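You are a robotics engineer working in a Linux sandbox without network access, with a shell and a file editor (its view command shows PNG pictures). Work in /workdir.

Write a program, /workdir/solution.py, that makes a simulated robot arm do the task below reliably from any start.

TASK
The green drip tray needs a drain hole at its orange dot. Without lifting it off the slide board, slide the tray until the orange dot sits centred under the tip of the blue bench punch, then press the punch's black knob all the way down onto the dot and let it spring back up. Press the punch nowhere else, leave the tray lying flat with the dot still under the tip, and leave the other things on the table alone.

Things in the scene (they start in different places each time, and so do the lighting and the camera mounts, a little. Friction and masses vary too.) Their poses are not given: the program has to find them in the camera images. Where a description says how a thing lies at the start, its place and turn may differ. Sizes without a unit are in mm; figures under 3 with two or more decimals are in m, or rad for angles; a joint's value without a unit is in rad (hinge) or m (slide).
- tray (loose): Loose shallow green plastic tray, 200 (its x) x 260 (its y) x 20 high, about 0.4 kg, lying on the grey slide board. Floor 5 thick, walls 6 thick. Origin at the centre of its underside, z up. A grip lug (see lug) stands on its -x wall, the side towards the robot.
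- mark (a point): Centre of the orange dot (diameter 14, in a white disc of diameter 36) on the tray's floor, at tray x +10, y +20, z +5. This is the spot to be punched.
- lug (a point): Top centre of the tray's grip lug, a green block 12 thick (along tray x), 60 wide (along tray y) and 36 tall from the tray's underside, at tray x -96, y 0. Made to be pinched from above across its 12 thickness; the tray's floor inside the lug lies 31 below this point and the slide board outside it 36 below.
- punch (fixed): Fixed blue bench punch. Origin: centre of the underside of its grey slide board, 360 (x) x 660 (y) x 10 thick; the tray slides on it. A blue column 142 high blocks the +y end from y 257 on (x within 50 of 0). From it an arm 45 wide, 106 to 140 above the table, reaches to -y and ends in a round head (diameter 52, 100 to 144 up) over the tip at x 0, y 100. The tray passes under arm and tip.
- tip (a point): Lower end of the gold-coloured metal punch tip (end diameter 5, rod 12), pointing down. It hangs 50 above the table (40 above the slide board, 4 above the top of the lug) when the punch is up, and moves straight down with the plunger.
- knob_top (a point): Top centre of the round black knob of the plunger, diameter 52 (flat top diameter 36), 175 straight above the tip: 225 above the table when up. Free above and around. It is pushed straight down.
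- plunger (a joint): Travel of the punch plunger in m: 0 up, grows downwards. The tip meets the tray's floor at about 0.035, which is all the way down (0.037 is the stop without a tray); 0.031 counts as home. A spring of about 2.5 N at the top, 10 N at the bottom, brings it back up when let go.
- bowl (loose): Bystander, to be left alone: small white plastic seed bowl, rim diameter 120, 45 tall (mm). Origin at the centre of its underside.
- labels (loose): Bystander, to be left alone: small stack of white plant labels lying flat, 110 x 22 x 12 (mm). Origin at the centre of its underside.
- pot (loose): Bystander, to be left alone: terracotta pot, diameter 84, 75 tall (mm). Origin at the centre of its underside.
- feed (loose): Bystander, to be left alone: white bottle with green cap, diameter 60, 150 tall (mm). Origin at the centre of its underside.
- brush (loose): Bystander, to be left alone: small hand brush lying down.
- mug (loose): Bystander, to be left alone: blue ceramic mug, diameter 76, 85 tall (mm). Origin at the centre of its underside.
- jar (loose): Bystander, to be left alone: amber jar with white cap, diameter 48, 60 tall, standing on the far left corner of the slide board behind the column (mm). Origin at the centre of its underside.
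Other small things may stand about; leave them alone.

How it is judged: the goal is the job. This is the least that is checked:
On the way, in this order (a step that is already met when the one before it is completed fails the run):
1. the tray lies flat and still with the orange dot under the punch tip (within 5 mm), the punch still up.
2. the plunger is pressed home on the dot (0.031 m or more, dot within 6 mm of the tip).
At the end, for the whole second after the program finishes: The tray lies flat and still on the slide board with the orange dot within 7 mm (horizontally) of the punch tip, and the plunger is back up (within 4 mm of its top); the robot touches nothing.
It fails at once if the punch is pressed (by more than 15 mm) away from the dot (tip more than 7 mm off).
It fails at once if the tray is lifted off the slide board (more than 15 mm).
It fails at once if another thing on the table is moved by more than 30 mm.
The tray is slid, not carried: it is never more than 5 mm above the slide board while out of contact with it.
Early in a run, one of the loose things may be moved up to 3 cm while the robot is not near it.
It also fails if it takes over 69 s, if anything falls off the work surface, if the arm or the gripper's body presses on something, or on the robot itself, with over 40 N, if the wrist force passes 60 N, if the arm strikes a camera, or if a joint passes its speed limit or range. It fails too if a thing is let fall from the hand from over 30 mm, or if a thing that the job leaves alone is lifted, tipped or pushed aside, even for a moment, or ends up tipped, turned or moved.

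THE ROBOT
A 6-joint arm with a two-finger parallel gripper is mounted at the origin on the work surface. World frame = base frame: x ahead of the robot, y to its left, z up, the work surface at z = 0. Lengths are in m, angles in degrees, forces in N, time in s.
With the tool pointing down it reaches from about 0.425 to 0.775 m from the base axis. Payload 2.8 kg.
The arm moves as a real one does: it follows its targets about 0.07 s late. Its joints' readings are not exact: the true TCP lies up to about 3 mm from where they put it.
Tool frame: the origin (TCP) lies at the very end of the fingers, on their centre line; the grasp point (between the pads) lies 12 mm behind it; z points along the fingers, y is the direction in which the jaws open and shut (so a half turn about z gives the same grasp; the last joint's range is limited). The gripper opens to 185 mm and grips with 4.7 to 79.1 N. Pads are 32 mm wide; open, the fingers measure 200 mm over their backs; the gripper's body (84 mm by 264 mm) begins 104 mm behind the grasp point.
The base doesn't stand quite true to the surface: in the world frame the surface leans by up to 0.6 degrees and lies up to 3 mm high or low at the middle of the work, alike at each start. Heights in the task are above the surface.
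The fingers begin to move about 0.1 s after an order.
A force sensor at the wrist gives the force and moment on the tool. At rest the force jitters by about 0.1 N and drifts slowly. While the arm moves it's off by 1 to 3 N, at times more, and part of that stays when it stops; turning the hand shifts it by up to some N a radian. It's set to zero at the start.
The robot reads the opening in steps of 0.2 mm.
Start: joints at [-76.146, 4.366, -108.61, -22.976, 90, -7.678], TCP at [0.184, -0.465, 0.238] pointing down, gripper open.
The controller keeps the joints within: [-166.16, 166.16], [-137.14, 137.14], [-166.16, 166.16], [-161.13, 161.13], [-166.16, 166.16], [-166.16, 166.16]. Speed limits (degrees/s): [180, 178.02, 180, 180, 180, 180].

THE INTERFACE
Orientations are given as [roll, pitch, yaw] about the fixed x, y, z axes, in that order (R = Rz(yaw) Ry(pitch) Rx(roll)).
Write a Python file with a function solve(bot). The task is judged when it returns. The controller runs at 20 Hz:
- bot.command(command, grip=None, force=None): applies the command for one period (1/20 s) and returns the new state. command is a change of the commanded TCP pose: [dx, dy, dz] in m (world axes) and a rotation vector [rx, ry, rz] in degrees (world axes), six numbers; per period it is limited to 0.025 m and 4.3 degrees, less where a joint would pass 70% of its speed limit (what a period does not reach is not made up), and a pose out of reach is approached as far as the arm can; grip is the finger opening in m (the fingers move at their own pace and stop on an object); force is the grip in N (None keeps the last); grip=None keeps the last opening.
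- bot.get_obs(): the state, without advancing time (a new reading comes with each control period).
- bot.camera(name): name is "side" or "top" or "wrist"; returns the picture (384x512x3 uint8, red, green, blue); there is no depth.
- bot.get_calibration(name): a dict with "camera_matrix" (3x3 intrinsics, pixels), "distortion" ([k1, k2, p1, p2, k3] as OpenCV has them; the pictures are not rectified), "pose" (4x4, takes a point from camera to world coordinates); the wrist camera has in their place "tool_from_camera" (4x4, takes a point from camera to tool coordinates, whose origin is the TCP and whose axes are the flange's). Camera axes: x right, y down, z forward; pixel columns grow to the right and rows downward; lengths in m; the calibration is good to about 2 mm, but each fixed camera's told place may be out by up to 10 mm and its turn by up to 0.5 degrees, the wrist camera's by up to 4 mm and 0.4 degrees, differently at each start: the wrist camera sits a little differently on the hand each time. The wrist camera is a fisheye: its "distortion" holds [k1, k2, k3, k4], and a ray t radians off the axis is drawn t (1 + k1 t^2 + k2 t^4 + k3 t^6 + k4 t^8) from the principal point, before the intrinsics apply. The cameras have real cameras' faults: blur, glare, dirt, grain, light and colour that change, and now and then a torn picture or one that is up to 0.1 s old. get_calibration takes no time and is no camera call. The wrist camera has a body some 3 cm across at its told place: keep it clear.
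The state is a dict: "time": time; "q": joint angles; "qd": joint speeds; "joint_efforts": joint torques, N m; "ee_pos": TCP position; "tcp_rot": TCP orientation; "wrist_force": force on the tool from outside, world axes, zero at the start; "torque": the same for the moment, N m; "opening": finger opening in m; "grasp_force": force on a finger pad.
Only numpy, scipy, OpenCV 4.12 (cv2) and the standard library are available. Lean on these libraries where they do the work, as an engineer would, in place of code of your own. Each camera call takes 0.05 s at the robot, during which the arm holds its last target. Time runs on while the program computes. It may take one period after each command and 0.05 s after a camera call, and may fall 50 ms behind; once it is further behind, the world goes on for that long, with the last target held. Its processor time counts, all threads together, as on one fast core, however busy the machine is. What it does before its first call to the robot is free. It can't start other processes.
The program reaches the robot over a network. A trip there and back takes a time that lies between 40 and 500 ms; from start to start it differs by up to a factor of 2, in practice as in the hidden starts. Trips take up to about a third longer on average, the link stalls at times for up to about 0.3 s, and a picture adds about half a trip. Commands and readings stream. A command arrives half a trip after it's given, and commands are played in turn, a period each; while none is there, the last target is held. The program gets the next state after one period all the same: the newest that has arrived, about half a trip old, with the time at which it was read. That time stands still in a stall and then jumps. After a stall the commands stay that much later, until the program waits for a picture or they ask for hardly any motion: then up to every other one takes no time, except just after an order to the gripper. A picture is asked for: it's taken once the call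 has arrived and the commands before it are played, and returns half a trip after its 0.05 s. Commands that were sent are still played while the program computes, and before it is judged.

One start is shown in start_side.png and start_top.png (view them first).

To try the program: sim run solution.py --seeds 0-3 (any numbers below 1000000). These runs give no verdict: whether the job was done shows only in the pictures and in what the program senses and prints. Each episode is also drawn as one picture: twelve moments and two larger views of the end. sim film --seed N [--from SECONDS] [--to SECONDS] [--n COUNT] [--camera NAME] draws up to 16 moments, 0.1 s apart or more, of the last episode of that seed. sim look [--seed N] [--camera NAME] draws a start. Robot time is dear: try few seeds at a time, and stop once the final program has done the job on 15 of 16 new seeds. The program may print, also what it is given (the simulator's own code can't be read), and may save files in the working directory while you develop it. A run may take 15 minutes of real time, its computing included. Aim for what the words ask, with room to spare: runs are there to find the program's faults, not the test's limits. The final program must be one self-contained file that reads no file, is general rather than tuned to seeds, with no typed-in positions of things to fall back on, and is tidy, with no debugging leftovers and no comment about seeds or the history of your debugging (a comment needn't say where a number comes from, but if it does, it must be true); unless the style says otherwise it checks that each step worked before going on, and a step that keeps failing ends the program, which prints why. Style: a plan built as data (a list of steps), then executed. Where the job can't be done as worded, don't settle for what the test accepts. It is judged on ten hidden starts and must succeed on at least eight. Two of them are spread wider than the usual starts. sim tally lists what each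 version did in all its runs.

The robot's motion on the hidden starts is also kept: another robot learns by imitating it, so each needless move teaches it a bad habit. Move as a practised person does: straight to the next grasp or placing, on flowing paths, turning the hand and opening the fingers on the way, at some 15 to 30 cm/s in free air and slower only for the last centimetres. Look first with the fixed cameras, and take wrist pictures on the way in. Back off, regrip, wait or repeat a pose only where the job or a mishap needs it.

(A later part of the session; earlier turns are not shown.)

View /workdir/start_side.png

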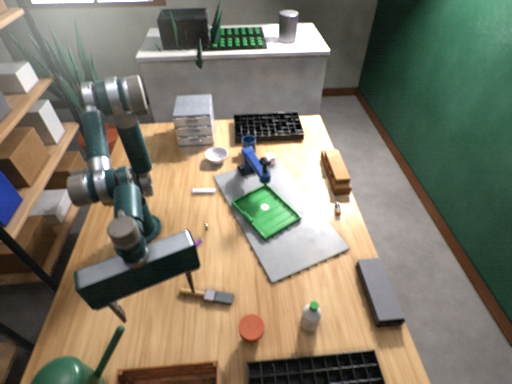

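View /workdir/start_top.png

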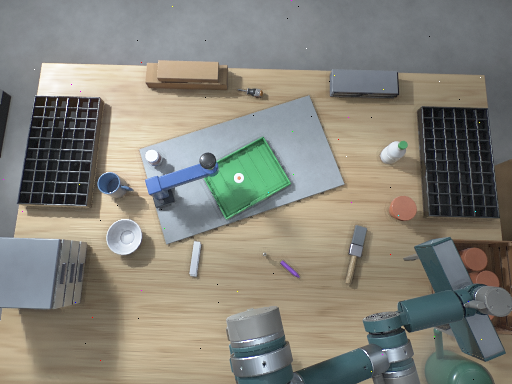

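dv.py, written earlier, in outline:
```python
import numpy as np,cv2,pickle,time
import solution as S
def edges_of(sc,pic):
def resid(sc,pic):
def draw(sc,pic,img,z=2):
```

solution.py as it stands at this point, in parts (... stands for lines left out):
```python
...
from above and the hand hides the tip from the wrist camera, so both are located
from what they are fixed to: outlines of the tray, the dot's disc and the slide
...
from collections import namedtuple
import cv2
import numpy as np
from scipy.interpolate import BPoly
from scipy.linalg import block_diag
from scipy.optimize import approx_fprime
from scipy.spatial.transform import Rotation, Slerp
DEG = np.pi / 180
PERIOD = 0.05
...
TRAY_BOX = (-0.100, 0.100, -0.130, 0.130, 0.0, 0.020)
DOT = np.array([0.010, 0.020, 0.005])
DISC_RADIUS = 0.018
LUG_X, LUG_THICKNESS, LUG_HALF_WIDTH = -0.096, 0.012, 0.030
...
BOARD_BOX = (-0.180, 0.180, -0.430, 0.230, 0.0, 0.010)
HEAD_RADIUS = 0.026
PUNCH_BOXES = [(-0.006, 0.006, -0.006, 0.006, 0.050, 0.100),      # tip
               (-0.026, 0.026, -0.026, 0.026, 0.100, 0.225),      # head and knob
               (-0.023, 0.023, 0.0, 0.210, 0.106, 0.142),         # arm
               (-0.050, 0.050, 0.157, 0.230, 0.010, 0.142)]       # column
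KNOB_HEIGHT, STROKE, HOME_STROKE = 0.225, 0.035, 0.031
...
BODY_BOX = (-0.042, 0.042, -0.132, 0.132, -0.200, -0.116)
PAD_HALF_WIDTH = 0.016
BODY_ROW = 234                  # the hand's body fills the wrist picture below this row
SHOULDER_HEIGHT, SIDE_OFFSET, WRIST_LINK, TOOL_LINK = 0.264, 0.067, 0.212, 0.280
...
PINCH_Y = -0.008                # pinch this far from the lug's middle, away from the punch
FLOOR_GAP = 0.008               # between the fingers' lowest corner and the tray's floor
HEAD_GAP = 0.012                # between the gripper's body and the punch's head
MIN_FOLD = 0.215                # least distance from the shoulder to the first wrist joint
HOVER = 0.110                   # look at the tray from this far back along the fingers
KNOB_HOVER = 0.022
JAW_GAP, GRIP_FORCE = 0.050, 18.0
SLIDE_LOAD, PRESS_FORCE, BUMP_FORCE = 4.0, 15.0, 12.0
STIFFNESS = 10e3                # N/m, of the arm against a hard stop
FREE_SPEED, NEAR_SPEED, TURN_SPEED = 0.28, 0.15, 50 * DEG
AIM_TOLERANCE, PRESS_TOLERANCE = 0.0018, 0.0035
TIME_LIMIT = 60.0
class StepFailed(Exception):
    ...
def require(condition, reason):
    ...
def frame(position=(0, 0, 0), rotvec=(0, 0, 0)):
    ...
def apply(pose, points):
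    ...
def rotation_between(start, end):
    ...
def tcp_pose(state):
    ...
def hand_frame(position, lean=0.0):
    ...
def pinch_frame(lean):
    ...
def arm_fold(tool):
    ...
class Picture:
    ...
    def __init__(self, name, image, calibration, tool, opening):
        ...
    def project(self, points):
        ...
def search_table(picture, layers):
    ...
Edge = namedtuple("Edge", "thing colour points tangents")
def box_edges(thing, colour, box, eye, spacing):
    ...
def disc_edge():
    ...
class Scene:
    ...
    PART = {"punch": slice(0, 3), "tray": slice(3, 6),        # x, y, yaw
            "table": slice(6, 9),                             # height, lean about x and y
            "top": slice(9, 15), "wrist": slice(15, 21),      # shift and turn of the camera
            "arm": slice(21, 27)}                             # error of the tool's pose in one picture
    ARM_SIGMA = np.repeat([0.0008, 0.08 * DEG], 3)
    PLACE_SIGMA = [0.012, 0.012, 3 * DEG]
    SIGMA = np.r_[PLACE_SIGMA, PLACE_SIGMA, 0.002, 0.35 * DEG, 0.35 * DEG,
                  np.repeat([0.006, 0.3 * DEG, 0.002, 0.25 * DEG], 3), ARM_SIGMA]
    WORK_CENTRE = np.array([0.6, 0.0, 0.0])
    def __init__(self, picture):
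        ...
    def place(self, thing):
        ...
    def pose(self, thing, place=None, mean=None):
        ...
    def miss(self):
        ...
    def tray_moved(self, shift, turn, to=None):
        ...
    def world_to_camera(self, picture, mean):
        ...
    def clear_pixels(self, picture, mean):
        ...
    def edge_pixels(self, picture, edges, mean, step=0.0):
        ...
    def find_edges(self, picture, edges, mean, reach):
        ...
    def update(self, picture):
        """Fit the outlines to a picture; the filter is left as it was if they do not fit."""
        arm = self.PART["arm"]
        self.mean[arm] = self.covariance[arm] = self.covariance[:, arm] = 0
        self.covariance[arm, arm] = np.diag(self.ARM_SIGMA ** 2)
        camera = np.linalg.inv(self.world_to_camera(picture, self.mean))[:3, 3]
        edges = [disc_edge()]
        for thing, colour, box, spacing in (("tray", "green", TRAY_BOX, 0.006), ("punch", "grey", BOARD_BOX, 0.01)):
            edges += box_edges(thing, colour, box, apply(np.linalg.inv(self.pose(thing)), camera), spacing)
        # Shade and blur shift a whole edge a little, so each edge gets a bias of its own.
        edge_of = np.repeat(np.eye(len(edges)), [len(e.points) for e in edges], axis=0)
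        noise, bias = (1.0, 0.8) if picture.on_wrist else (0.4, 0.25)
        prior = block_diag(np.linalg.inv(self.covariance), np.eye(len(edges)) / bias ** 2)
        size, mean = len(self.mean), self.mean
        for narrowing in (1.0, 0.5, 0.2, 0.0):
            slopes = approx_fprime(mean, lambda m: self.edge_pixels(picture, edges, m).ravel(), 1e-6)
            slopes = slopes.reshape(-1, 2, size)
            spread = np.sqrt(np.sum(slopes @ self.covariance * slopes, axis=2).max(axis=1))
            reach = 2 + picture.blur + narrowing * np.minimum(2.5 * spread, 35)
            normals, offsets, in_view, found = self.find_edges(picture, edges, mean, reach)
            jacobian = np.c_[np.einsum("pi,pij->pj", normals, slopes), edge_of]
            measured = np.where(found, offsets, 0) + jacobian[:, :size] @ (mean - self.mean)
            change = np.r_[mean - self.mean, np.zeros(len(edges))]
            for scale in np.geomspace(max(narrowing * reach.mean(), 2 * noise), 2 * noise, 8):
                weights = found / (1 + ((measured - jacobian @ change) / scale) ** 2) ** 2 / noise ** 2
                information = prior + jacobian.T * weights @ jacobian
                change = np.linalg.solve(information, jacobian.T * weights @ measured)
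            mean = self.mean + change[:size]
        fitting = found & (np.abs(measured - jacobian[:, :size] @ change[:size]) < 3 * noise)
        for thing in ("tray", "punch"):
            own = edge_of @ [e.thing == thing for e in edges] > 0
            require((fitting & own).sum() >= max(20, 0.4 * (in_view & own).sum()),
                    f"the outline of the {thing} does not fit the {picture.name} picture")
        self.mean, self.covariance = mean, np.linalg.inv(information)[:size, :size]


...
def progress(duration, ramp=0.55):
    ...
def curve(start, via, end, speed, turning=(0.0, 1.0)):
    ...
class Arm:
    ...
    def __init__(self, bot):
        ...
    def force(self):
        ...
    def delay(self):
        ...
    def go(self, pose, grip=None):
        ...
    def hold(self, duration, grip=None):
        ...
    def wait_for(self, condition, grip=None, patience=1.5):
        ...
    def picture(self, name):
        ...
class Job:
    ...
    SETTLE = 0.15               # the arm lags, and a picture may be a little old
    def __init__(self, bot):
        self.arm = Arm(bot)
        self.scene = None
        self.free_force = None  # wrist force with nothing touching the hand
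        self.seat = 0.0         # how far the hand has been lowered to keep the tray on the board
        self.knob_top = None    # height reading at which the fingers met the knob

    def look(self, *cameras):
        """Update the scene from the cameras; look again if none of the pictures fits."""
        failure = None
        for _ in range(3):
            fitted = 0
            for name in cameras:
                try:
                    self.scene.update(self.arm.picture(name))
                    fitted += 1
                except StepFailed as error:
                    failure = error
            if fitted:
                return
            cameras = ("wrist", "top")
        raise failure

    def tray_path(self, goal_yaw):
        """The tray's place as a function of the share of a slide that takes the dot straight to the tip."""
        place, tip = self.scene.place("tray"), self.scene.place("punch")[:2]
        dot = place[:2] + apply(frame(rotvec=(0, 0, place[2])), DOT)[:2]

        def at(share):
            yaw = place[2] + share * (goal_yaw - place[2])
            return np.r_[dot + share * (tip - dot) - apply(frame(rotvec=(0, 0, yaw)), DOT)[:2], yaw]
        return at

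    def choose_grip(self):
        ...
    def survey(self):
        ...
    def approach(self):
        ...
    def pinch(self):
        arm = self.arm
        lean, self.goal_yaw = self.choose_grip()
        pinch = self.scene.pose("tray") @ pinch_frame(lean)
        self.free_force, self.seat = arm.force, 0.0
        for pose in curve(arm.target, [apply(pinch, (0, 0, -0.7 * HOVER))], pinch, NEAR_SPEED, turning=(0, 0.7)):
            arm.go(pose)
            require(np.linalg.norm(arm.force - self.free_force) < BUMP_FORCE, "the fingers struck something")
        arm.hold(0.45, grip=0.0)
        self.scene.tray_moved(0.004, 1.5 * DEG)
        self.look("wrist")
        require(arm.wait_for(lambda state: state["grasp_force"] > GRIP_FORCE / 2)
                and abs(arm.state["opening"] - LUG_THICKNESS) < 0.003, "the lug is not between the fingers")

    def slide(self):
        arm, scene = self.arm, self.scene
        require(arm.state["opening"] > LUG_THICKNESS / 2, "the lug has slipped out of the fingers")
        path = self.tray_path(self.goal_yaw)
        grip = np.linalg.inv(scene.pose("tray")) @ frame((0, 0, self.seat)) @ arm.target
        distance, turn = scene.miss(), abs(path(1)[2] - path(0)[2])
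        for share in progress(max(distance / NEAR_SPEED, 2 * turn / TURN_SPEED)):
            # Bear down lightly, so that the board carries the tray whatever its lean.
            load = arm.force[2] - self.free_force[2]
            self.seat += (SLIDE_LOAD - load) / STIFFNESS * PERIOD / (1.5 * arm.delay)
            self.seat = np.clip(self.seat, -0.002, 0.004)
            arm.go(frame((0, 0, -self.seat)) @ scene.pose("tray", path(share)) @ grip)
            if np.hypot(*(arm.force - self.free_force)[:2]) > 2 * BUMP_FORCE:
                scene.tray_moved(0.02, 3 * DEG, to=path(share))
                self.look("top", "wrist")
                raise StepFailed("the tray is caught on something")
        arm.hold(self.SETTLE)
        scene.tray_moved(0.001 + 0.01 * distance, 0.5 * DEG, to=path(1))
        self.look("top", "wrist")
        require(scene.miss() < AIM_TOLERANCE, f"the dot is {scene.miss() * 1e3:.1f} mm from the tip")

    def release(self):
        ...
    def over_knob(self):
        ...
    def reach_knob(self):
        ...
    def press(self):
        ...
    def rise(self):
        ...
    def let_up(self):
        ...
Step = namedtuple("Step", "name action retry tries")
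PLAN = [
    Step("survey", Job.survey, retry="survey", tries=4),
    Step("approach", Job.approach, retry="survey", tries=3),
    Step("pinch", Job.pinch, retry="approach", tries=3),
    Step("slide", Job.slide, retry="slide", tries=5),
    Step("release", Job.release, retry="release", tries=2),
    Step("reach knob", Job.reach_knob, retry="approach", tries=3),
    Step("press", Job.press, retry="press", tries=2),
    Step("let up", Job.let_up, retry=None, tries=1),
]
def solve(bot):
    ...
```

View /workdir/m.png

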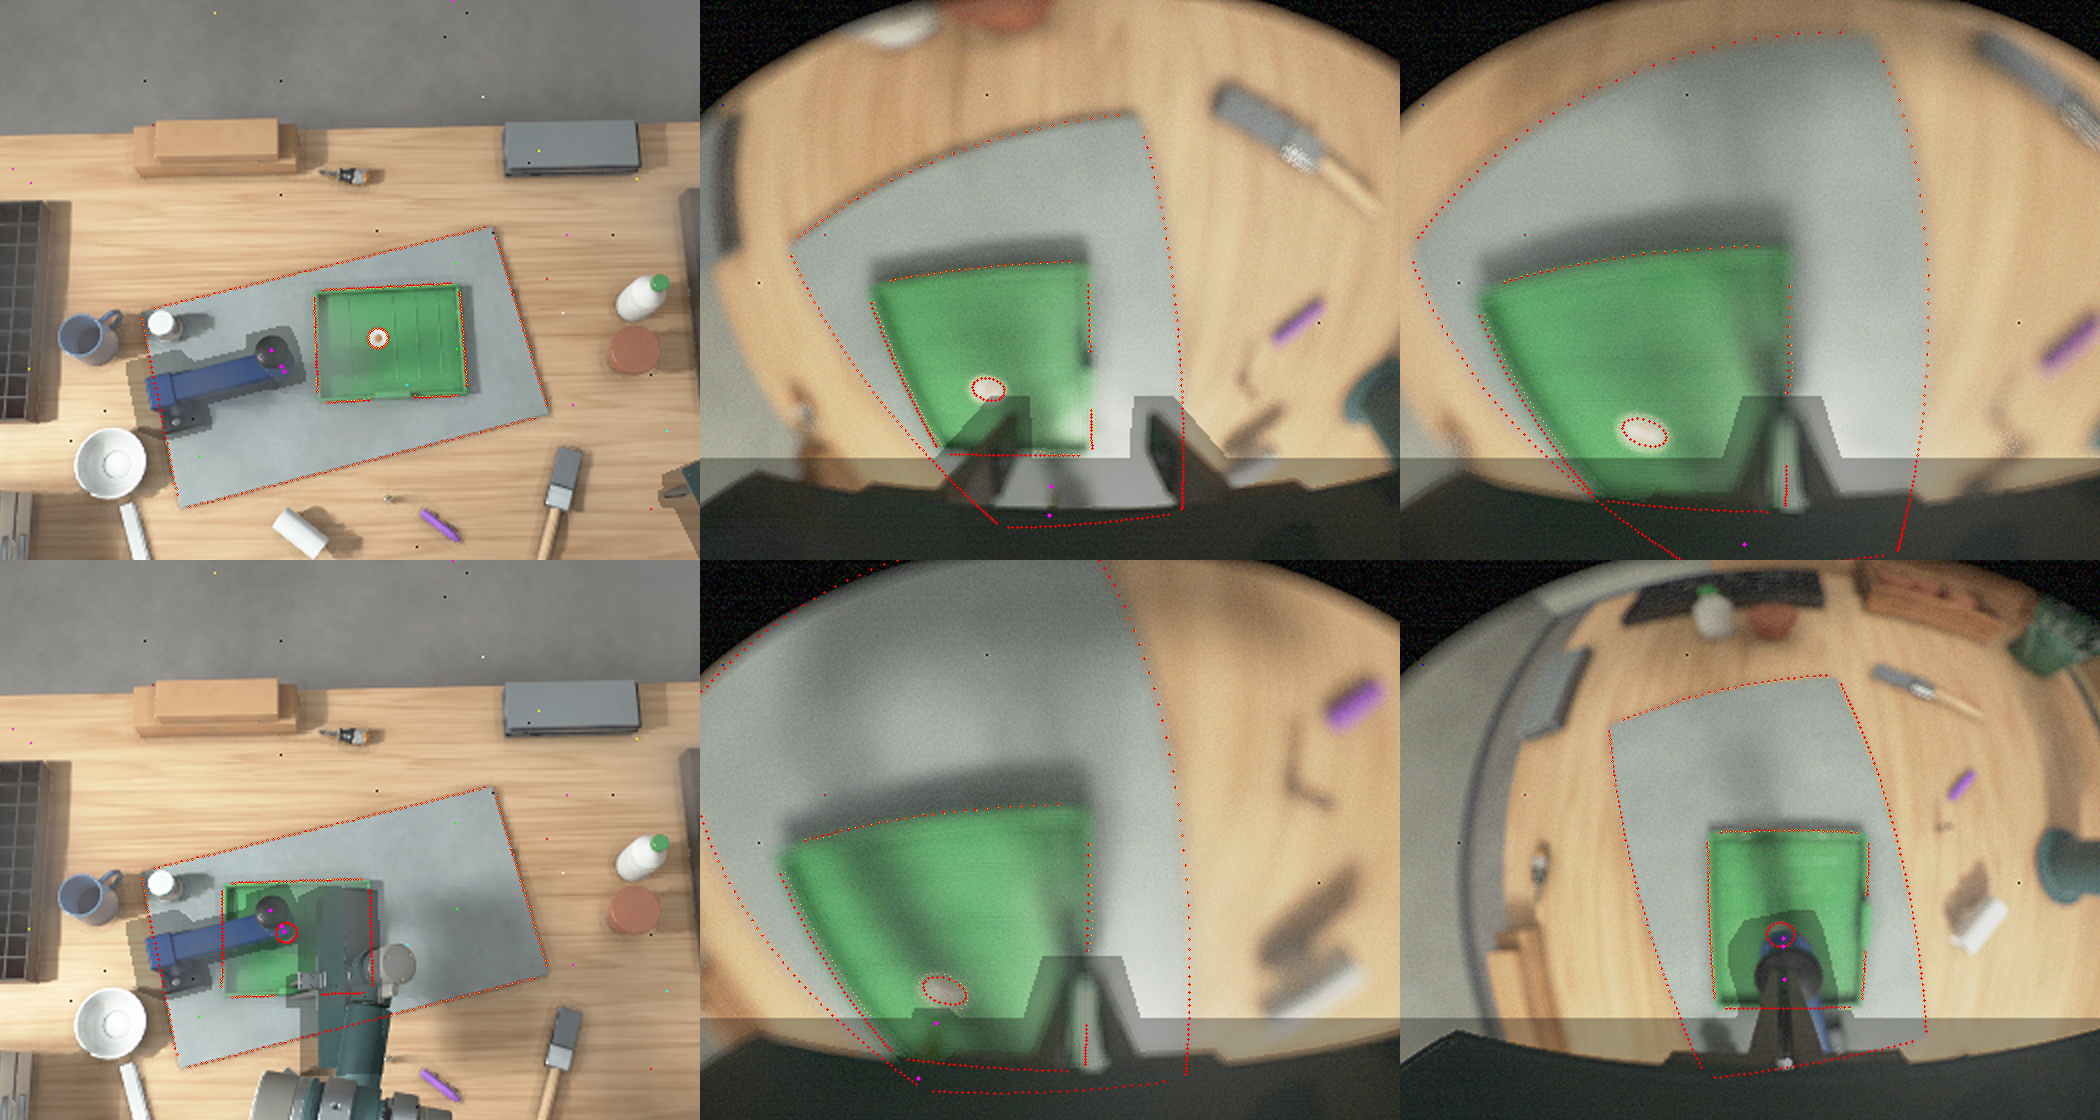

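```bash
cd /workdir; python3 - <<'E'
s=open('solution.py').read()
def rep(a,b):
    global s
    assert s.count(a)==1,a
    s=s.replace(a,b)
rep('''        noise, bias = (1.0, 0.8) if picture.on_wrist else (0.4, 0.25)
''','''        # The wrist camera blurs more the closer it is.
        noise, bias = (1.0, 0.4 / camera[2]) if picture.on_wrist else (0.4, 0.2)
''')
rep("< 3 * noise)","< 2 * (noise + bias))")
a=s.index('    def look(self');b=s.index('    def tray_path')
s=s[:a]+'''    def look(self, camera):
        """Update the scene from a camera; if its pictures do not fit, try the other one."""
        for name in (camera, camera, "top" if camera == "wrist" else "wrist"):
            try:
                return self.scene.update(self.arm.picture(name))
            except StepFailed as error:
                print(error)
        raise StepFailed("the tray and the board cannot be made out")

'''+s[b:]
s=s.replace('self.look("top", "wrist")','self.look("top")')
rep('''1.5 * DEG)
        self.look("wrist")''','''1.5 * DEG)
        self.look("top")''')
open('solution.py','w').write(s)
E
cat > tail.py <<'E'

import pickle, time
_solve=solve
class Rec:
    def __init__(s,b): s.b=b; s.log=[]; s.pics=[]; s.tag=''; s.job=None
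    def command(s,c,grip=None,force=None):
        o=s.b.command(c,grip=grip,force=force); s.log.append(dict(o,c=c,tag=s.tag,cp=s.job.arm.target[:3,3]+c[:3],seat=s.job.seat)); return o
    def camera(s,n):
        im=s.b.camera(n); s.pics.append(dict(name=n,img=im,cal=s.b.get_calibration(n),obs=s.b.get_obs(),tag=s.tag,prior=s.job.scene and (s.job.scene.mean.copy(),s.job.scene.covariance.copy()))); return im
    def get_obs(s): return s.b.get_obs()
    def get_calibration(s,n): return s.b.get_calibration(n)
_PLAN=list(PLAN)
def solve(bot):
    r=Rec(bot); np.set_printoptions(precision=1,suppress=True)
    def wrap(st):
        def f(job):
            r.tag=st.name; r.job=job
            try: st.action(job)
            finally:
                sc=job.scene
                if sc: print(' ',st.name,round(job.arm.state['time'],1),'rel',apply(np.linalg.inv(sc.pose("punch"))@sc.pose("tray"),DOT)[:2]*1e3,'table',sc.mean[6].round(4),sc.mean[7:9]/DEG,'yaw',(sc.mean[5]/DEG).round(1),'delay',round(job.arm.delay,2),'knob',job.knob_top and round((job.knob_top-sc.pose('punch')[2,3])*1e3,1))
        return st._replace(action=f)
    PLAN[:]=[wrap(s) for s in _PLAN]
    _solve(r)
    if TRUTH:
        j=r.job;a=j.arm;r.tag='truth';P=j.scene.pose('punch'); az=np.arctan2(P[1,3],P[0,3])
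        for yaw in (az-.15,az+1.1):
            h=frame(P[:3,3]+[0,0,.06],(0,0,yaw))@hand_frame((0,0,0),50*DEG)@frame((-.03,0,-.15))
            for p in curve(a.target,[h[:3,3]+[0,0,.12]],h,.25): a.go(p,.12)
            a.hold(.3); a.picture('wrist'); a.picture('wrist')
    pickle.dump(dict(log=r.log,pics=r.pics,mean=r.job.scene.mean),open('/workdir/d/r%d.pkl'%(r.pics[0]['cal']['pose'][0,3]*1e6),'wb'))
    print('file r%d'%(r.pics[0]['cal']['pose'][0,3]*1e6))
E
(cat solution.py tail.py; echo TRUTH=True) > dev.py; sim run dev.py --seeds 1-3
```

```text
seed 1: ran (21.8 s, 0.23 s of it while the program computed)
  peaks (forces smoothed over 0.04 s; joint_speed as a share of its limit): {'wrist_N': 26.44, 'joint_speed': 0.71}
  printed:
      survey 0.2 rel [  57.1 -153.2] table -0.0008 [0.  0.2] yaw 17.1 delay 0.25 knob None
      approach 3.6 rel [  57.9 -155.9] table 0.0002 [-0.4  0. ] yaw 17.2 delay 0.29 knob None
      pinch 5.6 rel [  58.9 -152.6] table 0.0 [-0.4  0. ] yaw 17.3 delay 0.32 knob None
      slide 7.6 rel [-0.6  0.4] table 0.0 [-0.4  0.1] yaw 17.1 delay 0.33 knob None
      release 7.9 rel [-0.6  0.4] table 0.0 [-0.4  0.1] yaw 17.1 delay 0.33 knob None
      reach knob 10.0 rel [-0.7 -0.3] table -0.0002 [-0.4 -0. ] yaw 17.0 delay 0.32 knob None
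    pressed 33.8 mm with 15 N
      press 12.3 rel [-0.7 -0.3] table -0.0002 [-0.4 -0. ] yaw 17.0 delay 0.32 knob 225.0
    done: the dot is 0.9 mm from the tip
      let up 13.9 rel [-0.8 -0.5] table -0.0003 [-0.4 -0. ] yaw 17.0 delay 0.33 knob 225.2
    file r231959
seed 2: stopped at 21.40 s: the force at the wrist passed 60 N (21.4 s, 0.23 s of it while the program computed)
  peaks (forces smoothed over 0.04 s; joint_speed as a share of its limit): {'wrist_N': 64.06, 'joint_speed': 0.71}
  printed:
      survey 0.2 rel [  50.9 -185.7] table 0.0002 [-0. -0.] yaw -56.5 delay 0.22 knob None
      approach 4.2 rel [  51.  -186.4] table 0.0005 [-0.3  0.3] yaw -56.9 delay 0.25 knob None
      pinch 6.2 rel [  49.8 -185.9] table 0.0006 [-0.3  0.2] yaw -56.6 delay 0.28 knob None
      slide 8.5 rel [1.5 1.4] table 0.0007 [-0.3  0.2] yaw -39.1 delay 0.29 knob None
    slide: the dot is 2.0 mm from the tip
      slide 9.3 rel [-0.2  0.9] table 0.0006 [-0.3  0.2] yaw -38.3 delay 0.28 knob None
      release 9.6 rel [-0.2  0.9] table 0.0006 [-0.3  0.2] yaw -38.3 delay 0.28 knob None
      reach knob 11.7 rel [-0.7  0.1] table 0.0004 [-0.2  0.1] yaw -38.7 delay 0.28 knob None
    pressed 34.1 mm with 16 N
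      press 14.1 rel [-0.7  0.1] table 0.0004 [-0.2  0.1] yaw -38.7 delay 0.28 knob 224.7
    done: the dot is 0.8 mm from the tip
      let up 15.7 rel [-0.8 -0.1] table 0.0004 [-0.2  0.1] yaw -38.8 delay 0.28 knob 224.7
seed 3: ran (21.86 s, 0.23 s of it while the program computed)
  peaks (forces smoothed over 0.04 s; joint_speed as a share of its limit): {'wrist_N': 27.23, 'joint_speed': 0.71}
  printed:
      survey 0.2 rel [  30.8 -193.2] table 0.0 [-0.3  0.1] yaw -17.9 delay 0.21 knob None
      approach 2.9 rel [  30.8 -191. ] table 0.0002 [-0.5  0.1] yaw -18.3 delay 0.23 knob None
      pinch 4.9 rel [  30.6 -193.1] table 0.0003 [-0.5  0.1] yaw -18.2 delay 0.26 knob None
      slide 7.2 rel [1.5 1.6] table 0.0002 [-0.5  0.1] yaw -18.0 delay 0.27 knob None
    slide: the dot is 2.1 mm from the tip
      slide 8.0 rel [-0.3  0.8] table 0.0002 [-0.5  0.1] yaw -18.2 delay 0.27 knob None
      release 8.3 rel [-0.3  0.8] table 0.0002 [-0.5  0.1] yaw -18.2 delay 0.27 knob None
      reach knob 10.3 rel [-0.4  0.9] table 0.0001 [-0.5  0. ] yaw -18.2 delay 0.27 knob None
    pressed 34.6 mm with 15 N
      press 12.5 rel [-0.4  0.9] table 0.0001 [-0.5  0. ] yaw -18.2 delay 0.27 knob 225.8
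    done: the dot is 1.0 mm from the tip
      let up 14.2 rel [-0.6  0.8] table -0.0 [-0.5  0. ] yaw -18.3 delay 0.27 knob 225.9
    file r259442
seed 1 drawn, picture: /workdir/pics/film_6_1.png
seed 2 drawn, picture: /workdir/pics/film_6_2.png
seed 3 drawn, picture: /workdir/pics/film_6_3.png
3 run
```

```bash
cd /workdir; cat > an.py <<'E'
from dv import *
import sys
out=[]
for f in sys.argv[1:]:
    D=pickle.load(open(f'd/{f}.pkl','rb')); L=D['log']
    for tag in dict.fromkeys(l['tag'] for l in L):
        X=[l for l in L if l['tag']==tag]; print(tag,'qd',np.abs([l['qd'] for l in X]).max(0).round(),'q3',min(l['q'][2] for l in X).round(),'v',max(np.linalg.norm(l['c'][:3])*20 for l in X).round(2))
    for tag in ('pinch','slide','release','press','let up'):
        X=[l for l in L if l['tag']==tag]; print(tag,'Fz',np.array([l['wrist_force'][2] for l in X]).round(1))
        if tag=='slide': print('seat',np.array([l['seat']*1e3 for l in X]).round(1)); print('Fxy',np.array([np.hypot(*l['wrist_force'][:2]) for l in X]).round(1))
    T=[p for p in D['pics'] if p['tag']=='truth']; sc=S.Scene.__new__(S.Scene); sc.mean=D['mean']
    for a,b in zip(T[::2],T[1::2]):
        pic=S.Picture('wrist',a['img'],a['cal'],S.tcp_pose(a['obs']),.1); V=sc.world_to_camera(pic,sc.mean)
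        px=pic.project(np.vstack([S.apply(V@sc.pose('punch'),[(0,0,.05),(0,0,.1),(0,0,.015)]),S.apply(V@sc.pose('tray'),[S.DOT])])); c=np.int32(px[0])-[35,35]
        im=((a['img'].astype(float)+b['img'])/2).astype(np.uint8)[c[1]:c[1]+70,c[0]:c[0]+70,::-1]; im=cv2.resize(im,None,fx=7,fy=7,interpolation=cv2.INTER_CUBIC)
        for p in px[:3]: cv2.circle(im,tuple(np.int32((p-c+.5)*7)),2,(255,0,255),-1)
        out.append(im)
if out: cv2.imwrite('m.png',np.hstack(out))
E
python3 an.py r231959 r259442
```

View /workdir/m.png

View /workdir/pics/film_6_2.png

```text
approach qd [31. 22. 27. 30. 16. 33.] q3 -110.0 v 0.28
pinch qd [ 4. 10. 18. 29.  1.  4.] q3 -94.0 v 0.15
slide qd [10. 11. 28. 20.  2. 10.] q3 -123.0 v 0.15
release qd [0. 0. 0. 1. 1. 0.] q3 -123.0 v 0.0
reach knob qd [40. 34. 45. 62. 39. 41.] q3 -123.0 v 0.28
press qd [ 0.  4.  8. 10.  0.  2.] q3 -95.0 v 0.05
let up qd [ 0.  5. 12. 19.  0.  0.] q3 -95.0 v 0.08
truth qd [ 30.  55. 128.  88.  43.  31.] q3 -88.0 v 0.1
pinch Fz [-1.  -1.  -0.9 -1.  -1.  -0.8 -0.7 -0.3 -0.1 -0.4  0.2 -0.4 -0.6 -0.3 -0.4  0.  -0.4 -0.2 -0.4 -0.6 -0.9 -1.7 -1.  -1.3 -1.2 -1.3 -1.1 -0.8 -0.6 -0.6 -0.6 -0.7 -0.7 -0.7]
slide Fz [-2.7 -2.7 -2.6 -2.7 -2.7  4.9  8.7  6.9  7.2  7.9  7.   6.9  6.7  6.5  5.5  5.5  6.1  4.   4.7  5.1  4.4  4.7  4.4  3.6  2.7  3.6  3.4  4.1  3.9  4.   4.4  3.2  2.6  1.8  1.2  0.1]
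seat [ 0.1  0.1  0.2  0.2  0.3  0.3  0.3  0.3  0.2  0.2  0.1  0.1  0.1  0.  -0.  -0.  -0.1 -0.1 -0.1 -0.1 -0.2 -0.2 -0.2 -0.2 -0.2 -0.2 -0.2 -0.2 -0.2 -0.2 -0.3 -0.3 -0.3 -0.3 -0.3 -0.3]
Fxy [0.6 0.6 0.7 0.5 0.7 2.9 3.9 3.6 3.7 4.4 3.7 3.5 2.8 3.1 2.7 2.  2.3 2.8 3.  1.9 2.6 2.5 2.8 1.8 2.  2.5 1.4 1.3 1.6 2.  0.9 0.9 1.  1.4 1.2 1.1]
release Fz [-2.5 -2.4 -2.7 -2.7 -1.4 -0.4]
press Fz [-0.   0.3  0.2  0.   0.   1.2  1.5  1.   0.2 -0.2 -0.4 -0.3  0.1  1.3  3.6  4.4  4.9  5.3  6.3  6.4  7.1  7.4  8.1  8.5  8.6  9.2  9.6  9.5  9.7  9.9 10.1 10.1 10.1 10.3 10.3 10.2 10.4 10.5 10.5
 10.4 10.5 10.6 12.8 14.  15. ]
let up Fz [16.7 17.7 19.2 20.4 20.6 20.6 20.6 20.5 20.5  9.   8.6  7.9  8.   7.2  6.2  5.1  4.6  3.8  2.2  0.8  0.   0.5  0.1  0.6  0.1  0.5  0.1  0.1]
approach qd [27. 18. 24. 50. 25. 59.] q3 -122.0 v 0.27
pinch qd [ 8. 26. 17. 42.  1.  9.] q3 -133.0 v 0.15
slide qd [18.  8. 12. 23.  2. 20.] q3 -143.0 v 0.15
release qd [0. 0. 1. 0. 2. 0.] q3 -143.0 v 0.0
reach knob qd [34. 71. 85. 94. 45. 31.] q3 -143.0 v 0.28
press qd [ 0.  4.  9. 10.  0.  0.] q3 -97.0 v 0.05
let up qd [ 0.  6. 12. 19.  0.  0.] q3 -97.0 v 0.08
truth qd [ 30.  56. 127.  87.  43.  51.] q3 -91.0 v 0.1
pinch Fz [-0.2 -0.2 -0.2 -0.3  0.1  0.1  0.3  0.2  0.3  0.4  0.4  0.6  0.4  0.4 -0.1  0.  -0.2 -0.2  0.1 -0.  -0.1 -0.4 -0.4 -1.1 -1.  -0.8 -0.5 -0.6  0.2 -0.   0.1 -0.1 -0.  -0.1 -0. ]
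slide Fz [-0.6 -0.6 -0.7 -0.8 -2.7 -3.  -3.6 -3.3 -3.5 -3.8 -4.3 -4.1 -3.3 -3.4 -2.7 -0.8 -1.4 -1.3 -0.5 -0.1  0.8  0.7  1.7  2.1  2.6  2.8  2.9  2.9  3.1  2.9  3.1  3.8  4.2  5.4  6.4  7.2  7.2  6.9  6.2
  5.4  5.1  4.9  5.   4.8  4.8  5.   3.4  3.8  4.9  5.9  6.7  6.9  6.9]
seat [0.1 0.1 0.2 0.2 0.3 0.4 0.5 0.6 0.6 0.7 0.8 0.9 1.  1.1 1.2 1.3 1.4 1.4 1.5 1.5 1.6 1.6 1.7 1.7 1.7 1.7 1.8 1.8 1.8 1.8 1.8 1.8 1.8 1.8 1.8 1.7 1.7 1.6 1.6 1.6 1.6 1.6 1.6 1.6 1.6 1.6 1.6 1.6 1.6
 1.5 1.5 1.5 1.5]
Fxy [0.6 0.6 1.3 1.5 1.4 1.8 1.8 2.1 1.7 1.5 1.3 1.2 1.3 1.1 1.  1.  1.3 1.7 1.1 1.6 1.3 2.1 2.6 2.6 2.7 2.5 1.8 2.2 1.9 2.3 2.6 2.5 1.6 1.7 1.8 2.2 2.1 2.3 2.5 2.6 2.5 2.7 2.7 2.5 2.5 2.6 2.1 2.3 2.8
 3.2 2.9 3.3 3.2]
release Fz [6.7 6.6 6.6 6.6 1.3]
press Fz [-0.4 -0.4 -0.3 -0.2 -0.6  0.7  0.2 -0.1 -0.9 -0.7 -0.7 -0.7 -0.2  3.3  3.9  3.8  4.5  5.3  5.9  6.2  7.   7.4  7.7  7.9  8.7  8.9  9.2  9.2  9.3  9.5  9.4  9.6  9.7  9.7  9.7  9.8  9.9 10.  10.1
 10.1 10.1 10.2 10.3 12.8 15.1]
let up Fz [16.1 17.9 19.4 19.7 19.8 19.6 19.6 19.4  8.1  8.3  7.8  7.1  6.1  5.5  4.7  4.5  3.7  1.8  0.2 -1.1 -1.3 -0.1  0.3  0.3  0.6 -0.1 -0.2 -0.3]
```

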